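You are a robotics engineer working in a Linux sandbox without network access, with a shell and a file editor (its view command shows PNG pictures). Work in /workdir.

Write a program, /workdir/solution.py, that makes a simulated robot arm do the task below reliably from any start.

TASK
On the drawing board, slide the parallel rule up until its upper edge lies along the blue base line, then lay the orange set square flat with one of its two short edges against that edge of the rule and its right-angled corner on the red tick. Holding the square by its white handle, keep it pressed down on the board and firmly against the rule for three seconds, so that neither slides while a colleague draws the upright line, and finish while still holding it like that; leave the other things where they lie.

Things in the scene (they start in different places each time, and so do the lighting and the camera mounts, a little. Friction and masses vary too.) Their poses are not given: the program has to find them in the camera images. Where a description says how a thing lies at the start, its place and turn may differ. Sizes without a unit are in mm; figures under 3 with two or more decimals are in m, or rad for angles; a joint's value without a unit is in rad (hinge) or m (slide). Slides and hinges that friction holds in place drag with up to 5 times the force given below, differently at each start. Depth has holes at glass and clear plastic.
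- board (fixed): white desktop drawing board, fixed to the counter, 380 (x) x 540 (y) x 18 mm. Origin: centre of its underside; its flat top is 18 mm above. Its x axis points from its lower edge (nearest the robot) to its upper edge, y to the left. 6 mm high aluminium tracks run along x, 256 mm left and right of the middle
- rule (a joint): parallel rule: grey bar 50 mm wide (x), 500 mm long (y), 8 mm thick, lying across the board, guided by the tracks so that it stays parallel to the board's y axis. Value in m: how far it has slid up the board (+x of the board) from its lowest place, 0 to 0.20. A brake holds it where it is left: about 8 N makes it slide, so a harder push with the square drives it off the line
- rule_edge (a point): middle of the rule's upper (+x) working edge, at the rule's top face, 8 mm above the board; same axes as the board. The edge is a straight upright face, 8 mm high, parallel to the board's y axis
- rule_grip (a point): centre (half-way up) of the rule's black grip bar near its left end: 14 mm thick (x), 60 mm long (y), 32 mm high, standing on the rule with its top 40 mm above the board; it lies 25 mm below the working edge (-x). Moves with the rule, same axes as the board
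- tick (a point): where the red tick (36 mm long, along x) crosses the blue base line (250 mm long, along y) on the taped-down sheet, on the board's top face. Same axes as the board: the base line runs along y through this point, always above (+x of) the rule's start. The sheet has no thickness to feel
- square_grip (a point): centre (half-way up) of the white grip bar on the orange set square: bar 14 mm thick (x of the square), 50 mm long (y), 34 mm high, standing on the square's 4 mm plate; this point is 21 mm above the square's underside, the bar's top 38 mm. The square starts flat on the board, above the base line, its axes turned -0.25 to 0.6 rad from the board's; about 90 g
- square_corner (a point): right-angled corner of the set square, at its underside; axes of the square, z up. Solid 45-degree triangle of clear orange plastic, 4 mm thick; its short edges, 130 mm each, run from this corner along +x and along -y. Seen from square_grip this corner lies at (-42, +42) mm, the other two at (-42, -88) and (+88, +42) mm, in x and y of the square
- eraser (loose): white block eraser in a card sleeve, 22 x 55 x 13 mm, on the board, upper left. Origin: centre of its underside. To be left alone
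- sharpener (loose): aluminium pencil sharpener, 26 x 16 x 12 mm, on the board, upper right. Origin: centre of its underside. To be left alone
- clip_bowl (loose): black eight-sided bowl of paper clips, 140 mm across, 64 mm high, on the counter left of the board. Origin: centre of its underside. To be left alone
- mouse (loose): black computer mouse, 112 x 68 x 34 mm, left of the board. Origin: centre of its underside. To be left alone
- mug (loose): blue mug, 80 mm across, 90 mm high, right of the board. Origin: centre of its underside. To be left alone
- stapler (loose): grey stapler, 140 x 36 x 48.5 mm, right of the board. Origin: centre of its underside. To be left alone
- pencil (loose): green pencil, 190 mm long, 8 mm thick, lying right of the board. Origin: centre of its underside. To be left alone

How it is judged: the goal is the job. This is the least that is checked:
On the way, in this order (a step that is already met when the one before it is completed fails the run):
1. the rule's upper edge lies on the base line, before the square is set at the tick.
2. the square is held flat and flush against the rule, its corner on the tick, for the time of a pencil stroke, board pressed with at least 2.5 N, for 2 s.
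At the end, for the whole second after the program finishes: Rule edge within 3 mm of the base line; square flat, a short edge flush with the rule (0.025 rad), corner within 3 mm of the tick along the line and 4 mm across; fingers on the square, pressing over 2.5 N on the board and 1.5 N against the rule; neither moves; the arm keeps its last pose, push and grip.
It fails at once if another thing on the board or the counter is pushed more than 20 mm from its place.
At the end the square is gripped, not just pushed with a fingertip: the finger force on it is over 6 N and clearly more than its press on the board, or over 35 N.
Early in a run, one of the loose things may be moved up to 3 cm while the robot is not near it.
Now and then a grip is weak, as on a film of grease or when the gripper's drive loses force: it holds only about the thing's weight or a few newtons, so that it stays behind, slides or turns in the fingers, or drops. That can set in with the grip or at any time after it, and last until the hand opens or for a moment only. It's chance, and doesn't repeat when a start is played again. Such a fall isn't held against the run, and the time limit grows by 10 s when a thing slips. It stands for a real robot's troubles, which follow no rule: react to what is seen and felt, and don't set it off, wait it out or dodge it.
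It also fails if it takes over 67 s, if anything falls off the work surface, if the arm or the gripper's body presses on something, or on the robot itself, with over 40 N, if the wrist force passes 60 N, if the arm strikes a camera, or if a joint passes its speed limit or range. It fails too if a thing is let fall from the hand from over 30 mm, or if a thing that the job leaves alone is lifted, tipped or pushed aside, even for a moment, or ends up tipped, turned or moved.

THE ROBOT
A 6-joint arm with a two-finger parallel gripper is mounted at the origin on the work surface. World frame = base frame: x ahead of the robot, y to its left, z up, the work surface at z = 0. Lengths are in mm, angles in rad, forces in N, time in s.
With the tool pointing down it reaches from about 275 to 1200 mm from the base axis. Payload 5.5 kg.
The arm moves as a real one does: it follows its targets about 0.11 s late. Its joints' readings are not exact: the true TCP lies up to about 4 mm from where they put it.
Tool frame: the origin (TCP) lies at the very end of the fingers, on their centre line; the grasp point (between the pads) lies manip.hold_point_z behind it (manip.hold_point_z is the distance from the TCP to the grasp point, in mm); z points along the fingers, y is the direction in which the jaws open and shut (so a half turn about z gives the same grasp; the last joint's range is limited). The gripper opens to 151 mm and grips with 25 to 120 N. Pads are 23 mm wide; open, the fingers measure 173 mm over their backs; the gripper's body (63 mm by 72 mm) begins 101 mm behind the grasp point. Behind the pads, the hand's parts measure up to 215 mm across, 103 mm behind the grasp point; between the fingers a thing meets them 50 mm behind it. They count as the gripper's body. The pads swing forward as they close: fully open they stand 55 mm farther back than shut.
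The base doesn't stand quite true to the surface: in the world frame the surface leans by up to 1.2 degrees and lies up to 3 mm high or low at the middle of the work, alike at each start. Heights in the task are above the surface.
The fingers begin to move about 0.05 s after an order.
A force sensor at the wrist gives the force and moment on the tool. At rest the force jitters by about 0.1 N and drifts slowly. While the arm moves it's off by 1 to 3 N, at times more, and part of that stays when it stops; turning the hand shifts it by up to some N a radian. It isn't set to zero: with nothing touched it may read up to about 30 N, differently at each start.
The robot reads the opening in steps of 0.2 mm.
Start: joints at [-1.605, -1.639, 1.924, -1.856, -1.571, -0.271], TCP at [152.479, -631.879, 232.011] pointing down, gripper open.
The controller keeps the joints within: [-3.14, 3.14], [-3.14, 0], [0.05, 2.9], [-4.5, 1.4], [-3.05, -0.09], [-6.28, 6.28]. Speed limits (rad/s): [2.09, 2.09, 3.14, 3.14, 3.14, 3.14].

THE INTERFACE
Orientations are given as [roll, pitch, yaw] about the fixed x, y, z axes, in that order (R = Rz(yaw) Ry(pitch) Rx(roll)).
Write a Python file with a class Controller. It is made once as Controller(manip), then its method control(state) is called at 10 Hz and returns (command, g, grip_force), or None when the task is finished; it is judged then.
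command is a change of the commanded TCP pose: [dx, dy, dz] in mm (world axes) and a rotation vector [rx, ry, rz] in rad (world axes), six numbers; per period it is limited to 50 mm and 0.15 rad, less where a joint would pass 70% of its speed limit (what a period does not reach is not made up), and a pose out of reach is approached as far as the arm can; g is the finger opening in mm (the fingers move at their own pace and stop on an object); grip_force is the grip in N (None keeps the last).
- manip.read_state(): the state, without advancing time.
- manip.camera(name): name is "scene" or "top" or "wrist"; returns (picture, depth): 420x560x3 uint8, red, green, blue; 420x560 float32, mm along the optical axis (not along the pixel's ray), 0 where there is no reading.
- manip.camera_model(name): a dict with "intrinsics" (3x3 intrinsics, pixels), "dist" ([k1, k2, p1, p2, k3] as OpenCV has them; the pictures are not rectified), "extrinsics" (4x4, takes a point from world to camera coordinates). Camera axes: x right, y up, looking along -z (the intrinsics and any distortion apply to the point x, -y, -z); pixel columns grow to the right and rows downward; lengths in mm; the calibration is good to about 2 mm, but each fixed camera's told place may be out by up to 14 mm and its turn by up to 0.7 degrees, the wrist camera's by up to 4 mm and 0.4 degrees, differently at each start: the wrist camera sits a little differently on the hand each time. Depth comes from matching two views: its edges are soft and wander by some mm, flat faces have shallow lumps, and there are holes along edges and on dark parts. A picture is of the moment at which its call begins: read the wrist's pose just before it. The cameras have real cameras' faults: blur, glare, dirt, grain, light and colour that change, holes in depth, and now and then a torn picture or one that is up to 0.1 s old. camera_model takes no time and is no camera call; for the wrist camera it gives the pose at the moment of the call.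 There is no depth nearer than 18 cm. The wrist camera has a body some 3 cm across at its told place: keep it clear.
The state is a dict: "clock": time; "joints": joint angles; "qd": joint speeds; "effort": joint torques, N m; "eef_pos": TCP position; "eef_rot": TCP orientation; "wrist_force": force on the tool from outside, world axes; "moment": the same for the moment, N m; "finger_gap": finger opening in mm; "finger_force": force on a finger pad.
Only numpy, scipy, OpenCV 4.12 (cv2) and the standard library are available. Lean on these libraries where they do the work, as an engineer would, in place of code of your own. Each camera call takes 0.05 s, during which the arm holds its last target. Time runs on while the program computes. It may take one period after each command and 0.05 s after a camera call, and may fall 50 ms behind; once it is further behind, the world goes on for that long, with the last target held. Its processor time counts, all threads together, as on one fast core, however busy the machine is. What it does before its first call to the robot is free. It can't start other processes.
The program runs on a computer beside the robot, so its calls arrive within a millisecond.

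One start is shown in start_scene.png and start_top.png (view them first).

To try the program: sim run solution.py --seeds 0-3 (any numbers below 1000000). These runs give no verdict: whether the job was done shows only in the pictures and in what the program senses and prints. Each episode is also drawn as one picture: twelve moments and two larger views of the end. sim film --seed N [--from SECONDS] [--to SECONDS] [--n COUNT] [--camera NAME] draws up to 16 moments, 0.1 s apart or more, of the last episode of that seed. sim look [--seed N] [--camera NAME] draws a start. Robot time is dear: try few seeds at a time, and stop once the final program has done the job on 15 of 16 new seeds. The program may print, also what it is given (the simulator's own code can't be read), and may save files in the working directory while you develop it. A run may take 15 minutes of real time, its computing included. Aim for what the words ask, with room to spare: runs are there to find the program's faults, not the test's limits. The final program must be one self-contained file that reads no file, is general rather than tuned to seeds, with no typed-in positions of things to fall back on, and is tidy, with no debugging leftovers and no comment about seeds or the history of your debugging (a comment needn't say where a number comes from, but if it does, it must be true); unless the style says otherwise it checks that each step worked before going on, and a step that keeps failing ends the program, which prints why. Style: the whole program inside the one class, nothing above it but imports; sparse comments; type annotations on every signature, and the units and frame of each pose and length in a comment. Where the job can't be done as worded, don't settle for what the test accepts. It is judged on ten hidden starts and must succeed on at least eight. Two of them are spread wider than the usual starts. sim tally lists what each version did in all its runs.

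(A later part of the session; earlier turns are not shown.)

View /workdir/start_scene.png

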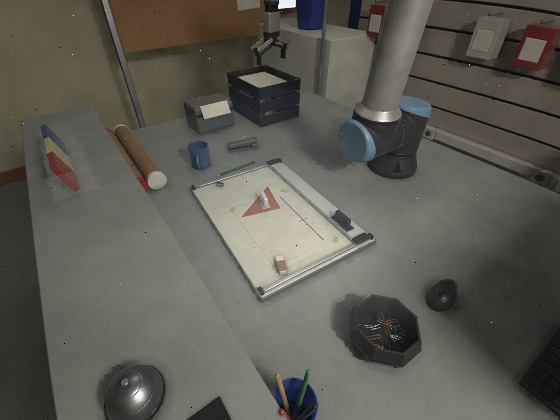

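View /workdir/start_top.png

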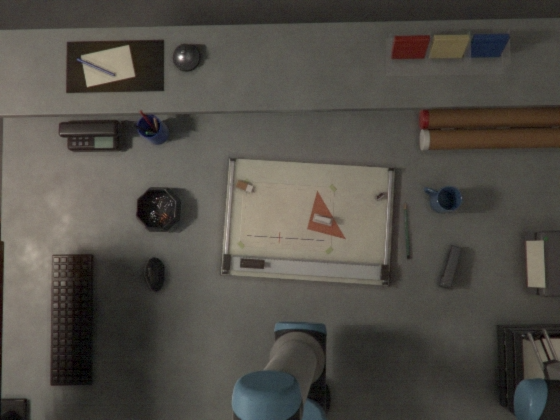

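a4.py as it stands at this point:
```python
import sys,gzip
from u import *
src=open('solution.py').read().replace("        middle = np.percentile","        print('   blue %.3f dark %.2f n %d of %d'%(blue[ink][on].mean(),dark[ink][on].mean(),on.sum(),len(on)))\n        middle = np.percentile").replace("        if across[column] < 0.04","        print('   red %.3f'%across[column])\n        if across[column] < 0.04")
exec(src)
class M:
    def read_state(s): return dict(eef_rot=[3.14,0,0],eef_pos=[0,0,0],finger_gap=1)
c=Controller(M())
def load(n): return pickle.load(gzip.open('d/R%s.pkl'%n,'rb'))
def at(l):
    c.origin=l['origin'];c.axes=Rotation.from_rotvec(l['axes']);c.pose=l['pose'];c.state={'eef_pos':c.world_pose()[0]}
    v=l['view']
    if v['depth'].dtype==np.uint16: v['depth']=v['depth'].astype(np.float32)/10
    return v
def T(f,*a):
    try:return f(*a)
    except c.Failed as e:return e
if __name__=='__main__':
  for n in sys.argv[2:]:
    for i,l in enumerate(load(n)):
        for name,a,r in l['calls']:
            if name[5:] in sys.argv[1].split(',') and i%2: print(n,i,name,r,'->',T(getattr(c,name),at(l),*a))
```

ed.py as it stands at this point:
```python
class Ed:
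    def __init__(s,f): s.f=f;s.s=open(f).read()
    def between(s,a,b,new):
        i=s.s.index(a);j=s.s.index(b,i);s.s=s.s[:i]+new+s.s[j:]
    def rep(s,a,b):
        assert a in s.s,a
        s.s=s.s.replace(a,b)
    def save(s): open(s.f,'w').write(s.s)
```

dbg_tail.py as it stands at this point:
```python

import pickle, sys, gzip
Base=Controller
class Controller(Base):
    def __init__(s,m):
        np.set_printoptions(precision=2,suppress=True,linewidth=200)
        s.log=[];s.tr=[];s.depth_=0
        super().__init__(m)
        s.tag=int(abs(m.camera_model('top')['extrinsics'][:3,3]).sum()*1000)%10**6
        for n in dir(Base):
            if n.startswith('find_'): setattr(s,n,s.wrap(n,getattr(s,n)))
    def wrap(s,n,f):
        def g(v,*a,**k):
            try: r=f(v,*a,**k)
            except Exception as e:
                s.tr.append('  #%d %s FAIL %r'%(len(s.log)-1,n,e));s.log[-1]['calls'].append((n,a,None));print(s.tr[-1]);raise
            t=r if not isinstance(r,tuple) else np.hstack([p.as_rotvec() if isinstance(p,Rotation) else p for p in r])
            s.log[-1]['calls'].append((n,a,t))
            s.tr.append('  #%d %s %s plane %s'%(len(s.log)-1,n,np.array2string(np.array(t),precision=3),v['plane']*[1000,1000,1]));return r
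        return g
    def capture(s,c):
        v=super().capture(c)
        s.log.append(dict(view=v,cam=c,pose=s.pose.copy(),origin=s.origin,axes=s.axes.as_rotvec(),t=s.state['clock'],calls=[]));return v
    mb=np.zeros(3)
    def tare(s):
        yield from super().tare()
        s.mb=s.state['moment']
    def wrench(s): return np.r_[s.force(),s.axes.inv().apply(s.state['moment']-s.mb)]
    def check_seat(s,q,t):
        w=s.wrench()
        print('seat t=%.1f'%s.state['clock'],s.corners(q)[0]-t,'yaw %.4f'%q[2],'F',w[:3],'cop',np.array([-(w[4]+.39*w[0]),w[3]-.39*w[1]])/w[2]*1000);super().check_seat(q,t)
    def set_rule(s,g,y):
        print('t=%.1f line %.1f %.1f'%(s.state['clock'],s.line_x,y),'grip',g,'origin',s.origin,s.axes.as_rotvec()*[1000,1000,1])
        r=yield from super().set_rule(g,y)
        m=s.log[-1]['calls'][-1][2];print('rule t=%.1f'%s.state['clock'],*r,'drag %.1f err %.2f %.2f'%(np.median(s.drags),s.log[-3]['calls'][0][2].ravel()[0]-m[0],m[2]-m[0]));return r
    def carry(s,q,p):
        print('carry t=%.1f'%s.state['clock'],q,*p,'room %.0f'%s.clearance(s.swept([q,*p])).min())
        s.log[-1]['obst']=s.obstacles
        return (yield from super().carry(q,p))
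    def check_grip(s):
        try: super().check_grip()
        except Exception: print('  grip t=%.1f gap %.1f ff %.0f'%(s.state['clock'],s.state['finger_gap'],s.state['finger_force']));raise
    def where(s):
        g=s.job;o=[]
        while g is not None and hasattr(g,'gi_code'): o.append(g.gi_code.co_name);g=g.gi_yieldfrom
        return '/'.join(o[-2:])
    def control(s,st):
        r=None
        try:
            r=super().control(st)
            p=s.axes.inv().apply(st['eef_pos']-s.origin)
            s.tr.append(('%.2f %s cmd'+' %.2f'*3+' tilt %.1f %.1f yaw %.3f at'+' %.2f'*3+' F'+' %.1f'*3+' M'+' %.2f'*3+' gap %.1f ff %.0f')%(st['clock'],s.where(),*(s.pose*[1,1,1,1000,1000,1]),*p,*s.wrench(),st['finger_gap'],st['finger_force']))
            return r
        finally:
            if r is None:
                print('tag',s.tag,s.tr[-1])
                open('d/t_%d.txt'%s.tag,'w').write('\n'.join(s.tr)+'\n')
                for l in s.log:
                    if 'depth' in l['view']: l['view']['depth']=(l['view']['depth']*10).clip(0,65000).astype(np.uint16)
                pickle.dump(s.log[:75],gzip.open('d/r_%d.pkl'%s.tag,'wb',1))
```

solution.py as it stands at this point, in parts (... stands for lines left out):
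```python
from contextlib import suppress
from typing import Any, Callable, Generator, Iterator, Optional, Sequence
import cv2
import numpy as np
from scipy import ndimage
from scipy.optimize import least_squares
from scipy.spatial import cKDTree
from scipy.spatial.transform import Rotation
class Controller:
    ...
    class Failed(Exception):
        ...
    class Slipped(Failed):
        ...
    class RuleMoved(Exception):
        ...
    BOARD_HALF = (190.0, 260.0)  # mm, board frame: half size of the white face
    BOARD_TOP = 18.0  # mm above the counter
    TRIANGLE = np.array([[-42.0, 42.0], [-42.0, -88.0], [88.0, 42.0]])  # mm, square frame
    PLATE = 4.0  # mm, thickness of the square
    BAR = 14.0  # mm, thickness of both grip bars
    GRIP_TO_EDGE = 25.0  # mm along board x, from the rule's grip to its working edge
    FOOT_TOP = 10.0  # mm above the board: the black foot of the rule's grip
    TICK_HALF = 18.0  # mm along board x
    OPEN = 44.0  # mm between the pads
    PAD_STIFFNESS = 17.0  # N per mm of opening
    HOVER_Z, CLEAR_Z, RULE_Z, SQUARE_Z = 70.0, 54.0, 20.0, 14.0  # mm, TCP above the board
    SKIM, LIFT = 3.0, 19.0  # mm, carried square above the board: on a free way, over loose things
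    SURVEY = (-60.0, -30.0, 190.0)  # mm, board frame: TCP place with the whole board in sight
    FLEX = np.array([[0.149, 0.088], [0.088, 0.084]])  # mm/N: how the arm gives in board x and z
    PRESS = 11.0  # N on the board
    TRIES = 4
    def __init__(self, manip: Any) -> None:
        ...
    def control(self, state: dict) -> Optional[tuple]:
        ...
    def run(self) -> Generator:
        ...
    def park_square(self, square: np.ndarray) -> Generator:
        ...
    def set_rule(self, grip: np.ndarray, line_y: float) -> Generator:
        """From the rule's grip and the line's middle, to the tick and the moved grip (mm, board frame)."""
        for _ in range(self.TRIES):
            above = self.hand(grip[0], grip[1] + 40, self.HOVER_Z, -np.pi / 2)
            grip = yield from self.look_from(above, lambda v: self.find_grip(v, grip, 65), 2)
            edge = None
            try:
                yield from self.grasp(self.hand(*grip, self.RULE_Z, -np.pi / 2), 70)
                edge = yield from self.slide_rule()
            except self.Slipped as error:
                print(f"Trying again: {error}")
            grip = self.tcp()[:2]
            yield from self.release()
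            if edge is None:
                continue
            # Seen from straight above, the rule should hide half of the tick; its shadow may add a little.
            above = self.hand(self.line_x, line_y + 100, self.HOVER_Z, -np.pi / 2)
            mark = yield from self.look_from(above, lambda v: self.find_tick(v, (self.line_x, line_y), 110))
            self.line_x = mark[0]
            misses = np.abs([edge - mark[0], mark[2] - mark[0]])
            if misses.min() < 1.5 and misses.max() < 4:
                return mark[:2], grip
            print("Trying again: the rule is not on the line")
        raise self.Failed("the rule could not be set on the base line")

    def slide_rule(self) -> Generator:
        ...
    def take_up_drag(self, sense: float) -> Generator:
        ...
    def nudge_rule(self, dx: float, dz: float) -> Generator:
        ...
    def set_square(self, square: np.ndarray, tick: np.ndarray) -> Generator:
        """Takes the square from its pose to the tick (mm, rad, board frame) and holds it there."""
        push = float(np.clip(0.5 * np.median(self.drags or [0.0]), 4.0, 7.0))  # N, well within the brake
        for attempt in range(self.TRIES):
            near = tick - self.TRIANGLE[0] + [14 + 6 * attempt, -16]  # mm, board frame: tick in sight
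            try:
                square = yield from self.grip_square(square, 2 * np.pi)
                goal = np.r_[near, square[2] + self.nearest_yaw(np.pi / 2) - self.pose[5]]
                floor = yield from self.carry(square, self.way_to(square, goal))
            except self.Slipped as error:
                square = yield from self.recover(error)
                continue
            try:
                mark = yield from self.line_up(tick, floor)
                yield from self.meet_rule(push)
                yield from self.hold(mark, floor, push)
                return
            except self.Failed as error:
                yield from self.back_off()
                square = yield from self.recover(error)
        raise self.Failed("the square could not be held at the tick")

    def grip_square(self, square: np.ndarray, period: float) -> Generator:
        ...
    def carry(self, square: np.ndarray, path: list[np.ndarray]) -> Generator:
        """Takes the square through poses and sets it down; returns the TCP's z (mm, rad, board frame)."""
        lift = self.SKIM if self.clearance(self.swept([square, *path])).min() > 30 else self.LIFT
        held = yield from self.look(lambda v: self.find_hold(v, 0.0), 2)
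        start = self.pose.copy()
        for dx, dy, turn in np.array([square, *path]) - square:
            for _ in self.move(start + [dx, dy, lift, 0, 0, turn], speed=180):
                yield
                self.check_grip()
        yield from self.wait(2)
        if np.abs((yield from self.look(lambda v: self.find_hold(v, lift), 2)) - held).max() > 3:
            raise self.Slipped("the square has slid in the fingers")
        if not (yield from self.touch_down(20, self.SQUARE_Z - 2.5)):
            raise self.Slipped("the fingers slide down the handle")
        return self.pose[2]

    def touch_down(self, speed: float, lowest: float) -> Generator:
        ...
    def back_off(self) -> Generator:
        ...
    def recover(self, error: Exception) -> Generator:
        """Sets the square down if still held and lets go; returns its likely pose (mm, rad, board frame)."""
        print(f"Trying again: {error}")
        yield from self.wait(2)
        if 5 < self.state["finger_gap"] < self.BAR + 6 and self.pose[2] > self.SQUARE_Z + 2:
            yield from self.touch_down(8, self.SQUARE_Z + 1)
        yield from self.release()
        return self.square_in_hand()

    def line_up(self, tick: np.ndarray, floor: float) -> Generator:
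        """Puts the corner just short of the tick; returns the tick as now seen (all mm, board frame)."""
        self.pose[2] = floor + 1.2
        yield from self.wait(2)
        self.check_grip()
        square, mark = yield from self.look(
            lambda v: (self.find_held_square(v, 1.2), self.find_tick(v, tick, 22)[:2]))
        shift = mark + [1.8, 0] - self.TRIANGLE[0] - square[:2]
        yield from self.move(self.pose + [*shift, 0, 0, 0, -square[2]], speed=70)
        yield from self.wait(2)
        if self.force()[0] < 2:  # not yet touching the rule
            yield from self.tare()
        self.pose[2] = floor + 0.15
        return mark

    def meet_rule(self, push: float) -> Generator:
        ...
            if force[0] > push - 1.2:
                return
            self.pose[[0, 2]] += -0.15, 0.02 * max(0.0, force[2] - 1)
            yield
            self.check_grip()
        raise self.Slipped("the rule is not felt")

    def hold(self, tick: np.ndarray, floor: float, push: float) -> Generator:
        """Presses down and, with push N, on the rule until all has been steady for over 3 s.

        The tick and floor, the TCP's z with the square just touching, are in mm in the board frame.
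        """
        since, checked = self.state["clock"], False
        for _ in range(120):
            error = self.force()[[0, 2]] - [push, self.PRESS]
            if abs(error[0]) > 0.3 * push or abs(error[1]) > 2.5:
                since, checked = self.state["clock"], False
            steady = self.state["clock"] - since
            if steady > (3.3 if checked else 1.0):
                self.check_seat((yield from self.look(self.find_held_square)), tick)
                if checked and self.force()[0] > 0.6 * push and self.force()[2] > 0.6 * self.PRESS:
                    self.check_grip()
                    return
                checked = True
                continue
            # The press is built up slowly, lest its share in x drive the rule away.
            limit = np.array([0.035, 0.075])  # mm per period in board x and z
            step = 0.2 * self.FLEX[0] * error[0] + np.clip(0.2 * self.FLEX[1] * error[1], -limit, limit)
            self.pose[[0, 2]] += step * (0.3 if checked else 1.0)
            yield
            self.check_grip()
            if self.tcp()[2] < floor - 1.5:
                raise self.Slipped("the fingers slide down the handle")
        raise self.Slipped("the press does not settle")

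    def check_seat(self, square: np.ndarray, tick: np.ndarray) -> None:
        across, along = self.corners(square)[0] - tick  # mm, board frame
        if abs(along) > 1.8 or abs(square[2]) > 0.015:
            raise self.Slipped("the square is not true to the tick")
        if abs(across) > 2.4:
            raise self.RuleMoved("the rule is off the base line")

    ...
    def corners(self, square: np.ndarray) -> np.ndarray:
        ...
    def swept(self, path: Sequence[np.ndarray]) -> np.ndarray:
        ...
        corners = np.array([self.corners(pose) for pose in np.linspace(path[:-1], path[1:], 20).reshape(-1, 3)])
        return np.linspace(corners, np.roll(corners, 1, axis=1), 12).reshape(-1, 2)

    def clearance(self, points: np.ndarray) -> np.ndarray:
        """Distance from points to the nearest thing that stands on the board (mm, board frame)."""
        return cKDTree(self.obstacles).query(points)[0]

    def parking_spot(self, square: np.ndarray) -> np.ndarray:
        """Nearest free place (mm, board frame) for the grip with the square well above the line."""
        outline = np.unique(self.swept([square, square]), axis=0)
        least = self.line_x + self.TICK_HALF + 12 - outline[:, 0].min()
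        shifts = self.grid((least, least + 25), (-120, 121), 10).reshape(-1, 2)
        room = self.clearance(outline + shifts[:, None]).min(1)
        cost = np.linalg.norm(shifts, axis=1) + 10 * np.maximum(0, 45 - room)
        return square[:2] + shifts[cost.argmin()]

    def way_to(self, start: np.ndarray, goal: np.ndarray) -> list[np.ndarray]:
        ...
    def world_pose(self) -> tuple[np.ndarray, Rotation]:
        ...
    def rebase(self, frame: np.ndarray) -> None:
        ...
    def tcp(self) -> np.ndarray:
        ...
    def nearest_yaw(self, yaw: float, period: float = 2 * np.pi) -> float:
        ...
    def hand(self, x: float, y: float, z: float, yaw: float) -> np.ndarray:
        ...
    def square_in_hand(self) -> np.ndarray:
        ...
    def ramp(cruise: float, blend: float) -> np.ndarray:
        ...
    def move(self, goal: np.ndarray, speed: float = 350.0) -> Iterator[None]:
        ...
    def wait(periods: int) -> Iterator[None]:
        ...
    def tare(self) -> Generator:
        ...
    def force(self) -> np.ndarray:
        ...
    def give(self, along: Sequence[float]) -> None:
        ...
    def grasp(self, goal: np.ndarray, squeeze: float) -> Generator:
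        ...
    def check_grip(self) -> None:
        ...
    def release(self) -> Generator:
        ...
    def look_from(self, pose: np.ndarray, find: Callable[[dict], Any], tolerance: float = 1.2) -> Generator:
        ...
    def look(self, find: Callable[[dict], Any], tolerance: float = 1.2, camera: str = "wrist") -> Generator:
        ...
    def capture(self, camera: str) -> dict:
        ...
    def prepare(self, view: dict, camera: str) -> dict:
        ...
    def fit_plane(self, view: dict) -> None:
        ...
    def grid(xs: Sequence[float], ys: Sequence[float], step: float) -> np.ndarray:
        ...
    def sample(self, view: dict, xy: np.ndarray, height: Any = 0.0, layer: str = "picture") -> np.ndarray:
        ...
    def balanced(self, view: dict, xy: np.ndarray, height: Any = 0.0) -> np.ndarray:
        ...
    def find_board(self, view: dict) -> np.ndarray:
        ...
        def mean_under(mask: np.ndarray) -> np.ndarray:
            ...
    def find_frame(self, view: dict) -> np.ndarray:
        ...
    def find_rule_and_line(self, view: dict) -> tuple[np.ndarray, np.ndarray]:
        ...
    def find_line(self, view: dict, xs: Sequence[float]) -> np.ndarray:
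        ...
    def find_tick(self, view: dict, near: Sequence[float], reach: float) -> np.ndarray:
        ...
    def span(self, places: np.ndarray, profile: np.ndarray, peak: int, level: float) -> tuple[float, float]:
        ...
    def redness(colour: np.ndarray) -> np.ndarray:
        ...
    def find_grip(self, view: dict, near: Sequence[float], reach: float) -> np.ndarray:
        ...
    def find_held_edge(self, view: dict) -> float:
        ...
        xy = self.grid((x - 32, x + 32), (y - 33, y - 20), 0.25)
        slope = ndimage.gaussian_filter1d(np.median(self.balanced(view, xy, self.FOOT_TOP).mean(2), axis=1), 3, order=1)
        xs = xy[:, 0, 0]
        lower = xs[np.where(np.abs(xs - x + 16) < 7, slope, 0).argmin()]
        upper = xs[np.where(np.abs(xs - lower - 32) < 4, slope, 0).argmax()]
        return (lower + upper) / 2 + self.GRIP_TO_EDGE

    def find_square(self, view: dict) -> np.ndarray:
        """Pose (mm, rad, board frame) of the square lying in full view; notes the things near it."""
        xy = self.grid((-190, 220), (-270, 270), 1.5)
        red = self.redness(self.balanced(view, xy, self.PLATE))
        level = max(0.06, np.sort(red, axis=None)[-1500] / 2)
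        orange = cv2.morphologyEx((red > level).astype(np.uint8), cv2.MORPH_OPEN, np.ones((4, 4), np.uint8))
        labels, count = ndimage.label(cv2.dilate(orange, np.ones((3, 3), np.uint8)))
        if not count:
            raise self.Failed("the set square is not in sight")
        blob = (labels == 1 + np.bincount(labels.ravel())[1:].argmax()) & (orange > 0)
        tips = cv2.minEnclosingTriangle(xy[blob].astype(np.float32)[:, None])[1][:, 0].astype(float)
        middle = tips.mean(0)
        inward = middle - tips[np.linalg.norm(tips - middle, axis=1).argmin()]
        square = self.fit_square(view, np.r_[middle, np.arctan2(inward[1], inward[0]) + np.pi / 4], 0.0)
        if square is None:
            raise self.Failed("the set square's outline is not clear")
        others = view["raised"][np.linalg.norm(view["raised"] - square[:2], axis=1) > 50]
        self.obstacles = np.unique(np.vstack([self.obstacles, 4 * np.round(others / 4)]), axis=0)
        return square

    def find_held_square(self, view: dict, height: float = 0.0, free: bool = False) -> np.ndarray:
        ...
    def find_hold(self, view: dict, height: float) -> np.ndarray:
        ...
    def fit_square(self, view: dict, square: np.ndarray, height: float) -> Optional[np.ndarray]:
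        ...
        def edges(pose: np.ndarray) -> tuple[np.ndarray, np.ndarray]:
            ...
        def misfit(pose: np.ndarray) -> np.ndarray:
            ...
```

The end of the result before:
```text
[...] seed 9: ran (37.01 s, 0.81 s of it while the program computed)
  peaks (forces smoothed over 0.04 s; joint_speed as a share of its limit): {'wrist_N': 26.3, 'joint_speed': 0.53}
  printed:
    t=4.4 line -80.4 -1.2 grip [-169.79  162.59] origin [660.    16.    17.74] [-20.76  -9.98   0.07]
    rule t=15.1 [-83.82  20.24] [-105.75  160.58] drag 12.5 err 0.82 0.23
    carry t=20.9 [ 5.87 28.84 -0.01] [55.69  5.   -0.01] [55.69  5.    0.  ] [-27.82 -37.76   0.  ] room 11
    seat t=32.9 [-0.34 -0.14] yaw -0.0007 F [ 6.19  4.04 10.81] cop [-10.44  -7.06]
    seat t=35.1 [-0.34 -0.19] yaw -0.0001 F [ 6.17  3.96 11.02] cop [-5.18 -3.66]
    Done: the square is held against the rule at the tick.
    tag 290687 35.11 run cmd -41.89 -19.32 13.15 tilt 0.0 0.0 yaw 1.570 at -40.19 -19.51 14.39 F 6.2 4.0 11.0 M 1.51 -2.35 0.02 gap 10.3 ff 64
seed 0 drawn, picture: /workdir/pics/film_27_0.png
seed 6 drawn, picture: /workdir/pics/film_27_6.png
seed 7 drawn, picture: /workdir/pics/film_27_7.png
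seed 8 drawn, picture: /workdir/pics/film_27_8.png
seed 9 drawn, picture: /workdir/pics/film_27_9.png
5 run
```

```bash
cd /workdir; cat > ob.py <<'E'
from a4 import *
R=[]
for n in sys.argv[1:]:
    L=load(n);ob=[l['obst'] for l in L if 'obst' in l][-1]
    v=at(L[5]);im=c.sample(v,c.grid((-220,220),(-300,300),1)).astype(np.uint8)[...,::-1].copy()
    for x,y in ob: cv2.circle(im,(int(y+300),int(x+220)),1,(0,160,0),-1)
    R.append(im[::-1,::-1])
while len(R)%3:R.append(R[0]*0)
cv2.imwrite('m.png',np.vstack([np.hstack(R[i:i+3]) for i in range(0,len(R),3)]))
E
cat > fin.py <<'E'
from a4 import *
R=[]
for n in sys.argv[1:]:
    im=cv2.resize(load(n)[-1]['view']['picture'][120:240,185:305,::-1],None,fx=3.3,fy=3.3,interpolation=2)
    cv2.putText(im,n,(300,30),0,1,(0,0,0),2);R.append(im)
while len(R)%4:R.append(R[0]*0)
cv2.imwrite('m2.png',np.vstack([np.hstack(R[i:i+4]) for i in range(0,len(R),4)]))
E
python3 ob.py 0 6 7 8 9; python3 fin.py 0 1 4 5 6 7 8 9
```

View /workdir/m.png

View /workdir/m2.png

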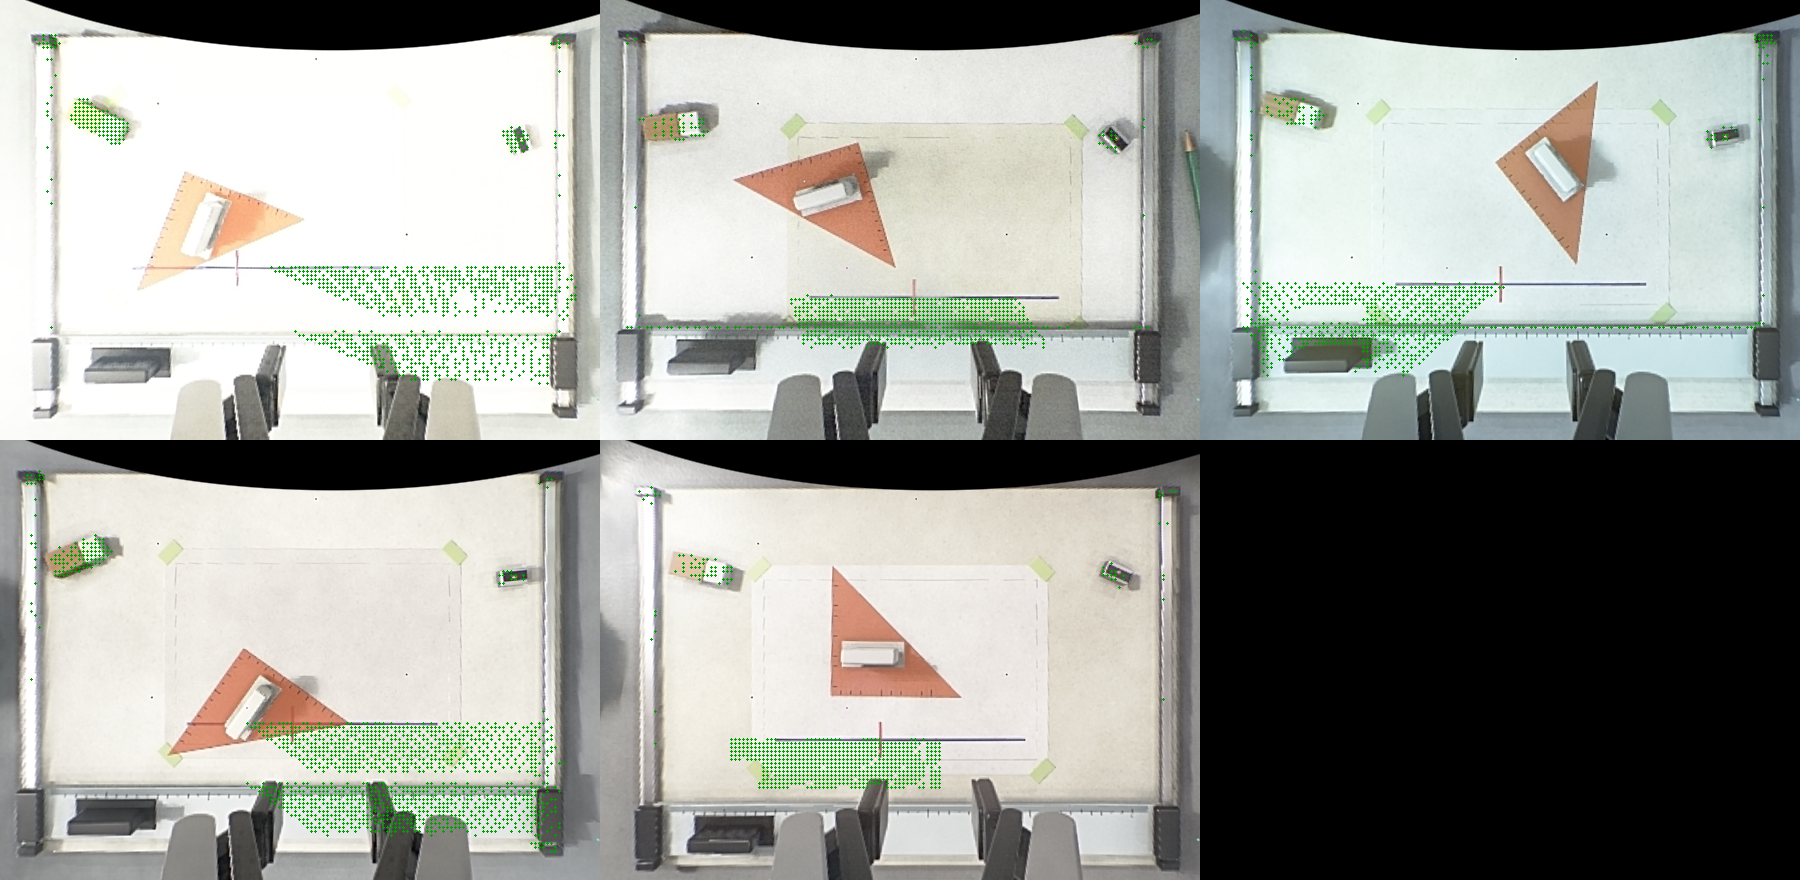

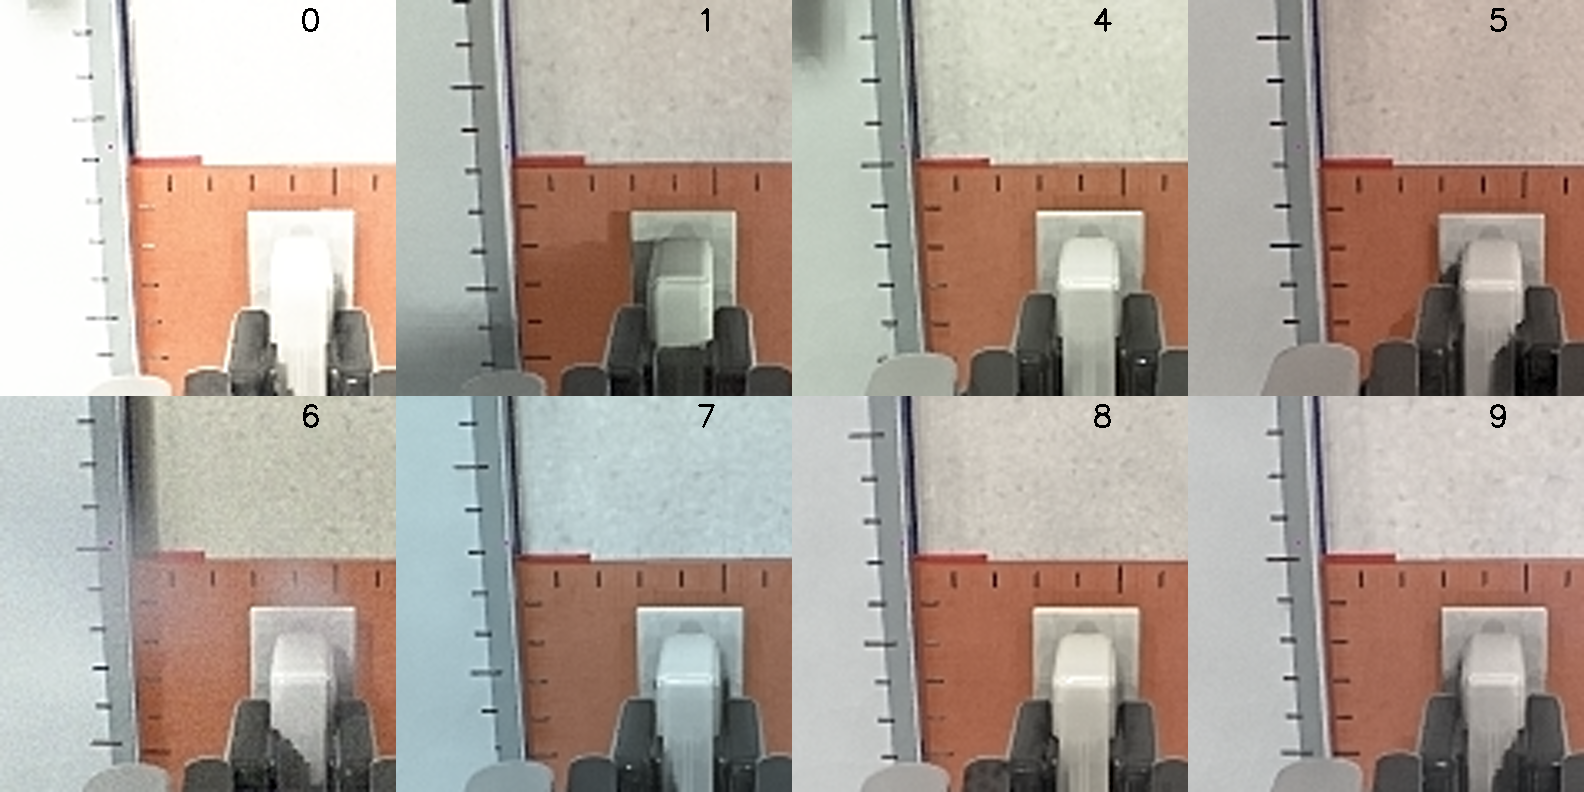

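```bash
cd /workdir; python3 - <<'E'
from ed import Ed
e=Ed('solution.py')
e.between('        """Distance from points to the nearest thing','    def parking_spot','''        """Distance from points to the tracks or the nearest thing above the line (mm, board frame)."""
        things = cKDTree(self.obstacles[self.obstacles[:, 0] > self.line_x + 15])
        return np.minimum(things.query(points)[0], self.BOARD_HALF[1] - 15 - np.abs(points[..., 1]))

''')
e.rep('''    def find_square(self''','''    def find_rule_turn(self, view: dict, tick: np.ndarray) -> float:
        """Turn (rad, board frame) along which the rule's edge beside the tick (mm) is sharpest."""
        strip = self.grid((-12, 3), (-45, 125), 0.5)
        turns = np.arange(-0.04, 0.041, 0.002)
        sharpness = []
        for turn in turns:
            profile = self.sample(view, tick + strip @ np.array([[1, 0], [-turn, 1]])).mean((1, 2))
            sharpness.append(np.square(np.diff(profile)).sum())
        return turns[ndimage.gaussian_filter1d(sharpness, 1).argmax()]

    def find_seat(self, view: dict, near: np.ndarray) -> np.ndarray:
        """Where the square's corner belongs: the tick [x, y] and the rule's turn (mm, rad, board frame)."""
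        tick = self.find_tick(view, near, 22)[:2]
        return np.r_[tick, self.find_rule_turn(view, tick)]

    def find_square(self''')
e.rep('mark = yield from self.line_up','seat = yield from self.line_up');e.rep('self.hold(mark,','self.hold(seat,')
e.rep('returns the tick as now seen (all mm, board frame)','returns its seat (mm, rad, board frame)')
e.between('        square, mark = yield from self.look(','        yield from self.wait(2)\n        if self.force()[0] < 2','''        square, seat = yield from self.look(lambda v: (self.find_held_square(v, 1.2), self.find_seat(v, tick)))
        shift = seat[:2] + [1.8, 0] - self.corners(np.r_[square[:2], seat[2]])[0]
        yield from self.move(self.pose + [*shift, 0, 0, 0, seat[2] - square[2]], speed=70)
''')
e.rep('        return mark\n','        return seat\n')
e.rep('def hold(self, tick:','def hold(self, seat:');e.rep('The tick and floor, the TCP','The seat and floor, the TCP')
e.rep('self.find_held_square)), tick)','self.find_held_square)), seat)')
e.rep('''square: np.ndarray, tick: np.ndarray) -> None:
        across, along = self.corners(square)[0] - tick ''','''square: np.ndarray, seat: np.ndarray) -> None:
        across, along = self.corners(square)[0] - seat[:2] ''')
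e.rep('abs(square[2]) > 0.015','abs(square[2] - seat[2]) > 0.015')
e.save()
e=Ed('dbg_tail.py')
e.rep("s.corners(q)[0]-t,'yaw %.4f'%q[2]","s.corners(q)[0]-t[:2],'yaw %.4f rule %.3f'%(q[2],t[2])")
e.save()
E
python3 -c "
from a4 import *
import time
for n in (0,1,3,4,5,6,7,8,9):
  for l in load(n):
    for name,a,r in l['calls']:
      if name=='find_tick' and a[1]==22: t=time.time();print(n,T(c.find_seat,at(l),a[0]),round(time.time()-t,3))
" | grep -v red
# fault-injection copy: drop the square once in mid-carry, then overpush the rule once
cat solution.py dbg_tail.py > p3.py; cat >> p3.py <<'E'
    n1=0;n2=0
    def move(s,goal,speed=350.):
        for i,_ in enumerate(super().move(goal,speed)):
            if speed==180 and i==10 and not s.n1:
                s.n1=1;s.gap=30.;s.pose[2]+=12;yield;s.pose[2]+=14;s.gap=0.
            yield
    def meet_rule(s,push):
        if not s.n2:
            s.n2=1;yield from s.move(s.pose+[-7.5,0,0,0,0,0],8);yield from s.move(s.pose+[3,0,0,0,0,0],20);yield from s.wait(2)
        yield from super().meet_rule(push)
E
sim run p3.py --seeds 2
```

```text
0 [-45.454  60.374   0.002] 0.024
0 [-45.332  60.364   0.002] 0.021
1 [-75.718  22.379   0.   ] 0.021
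1 [-75.609  22.37    0.   ] 0.021
3 [-76.157  28.449   0.   ] 0.022
3 [-75.96   28.423   0.   ] 0.021
4 [-46.503  74.544   0.002] 0.022
4 [-46.503  74.57    0.   ] 0.021
5 [-37.058  48.847   0.   ] 0.022
5 [-36.959  48.853   0.   ] 0.021
6 [-76.382 -12.963  -0.004] 0.022
6 [-76.165 -13.023  -0.004] 0.021
7 [-64.518  -1.921   0.   ] 0.022
7 [-64.519  -1.914   0.   ] 0.021
8 [-64.058   6.673   0.   ] 0.021
8 [-63.858   6.641   0.   ] 0.022
9 [-79.929  22.699   0.   ] 0.023
9 [-79.928  22.708   0.   ] 0.021
seed 2: stopped at 67.00 s: out of time (67.0 s, 0.8 s of it while the program computed)
  peaks (forces smoothed over 0.04 s; joint_speed as a share of its limit): {'wrist_N': 21.39, 'joint_speed': 0.54}
  printed:
    t=4.5 line -75.5 2.5 grip [-166.79  160.71] origin [604.    80.    12.14] [-22.6   -7.73  -0.1 ]
    rule t=15.0 [-73.3   30.08] [-96.79 161.34] drag 10.1 err 0.39 -0.40
    carry t=18.9 [40.83 -2.6  -2.97] [36.2 -5.   0. ] [-17.3  -27.92   0.  ] room 77
      grip t=20.5 gap 17.2 ff 0
    Trying again: the grip is lost or weak
    carry t=25.2 [37.72 -5.35 -1.89] [36.2 -5.   0. ] [-11.3  -27.92   0.  ] room 107
    seat t=37.5 [-4.15 -0.11] yaw -0.0001 rule 0.000 F [ 4.83  0.31 11.03] cop [-3.69  8.94]
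    Trying again: the rule is off the base line
    t=39.7 line -73.3 2.5 grip [-96.79 161.34] origin [604.    80.    12.14] [-22.6   -7.73  -0.1 ]
    rule t=49.3 [-73.28  30.08] [-96.77 160.74] drag 10.1 err 0.38 -0.18
    carry t=55.1 [ -8.25 -17.25  -0.  ] [-17.28 -27.92  -0.  ] room 129
    seat t=64.1 [-0.41 -0.18] yaw 0.0011 rule 0.000 F [ 4.99  1.16 11.06] cop [-19.59   2.21]
    seat t=66.4 [-0.41 -0.18] yaw 0.0011 rule 0.000 F [ 5.11  1.21 10.95] cop [-20.51   1.65]
    Done: the square is held against the rule at the tick.
    tag 295551 66.41 run cmd -32.44 -16.98 13.14 tilt 0.0 0.0 yaw 1.571 at -30.74 -17.08 14.38 F 5.1 1.2 11.0 M 0.49 -1.77 0.09 gap 11.0 ff 63
seed 2 drawn, picture: /workdir/pics/film_28_2.png
1 run
```

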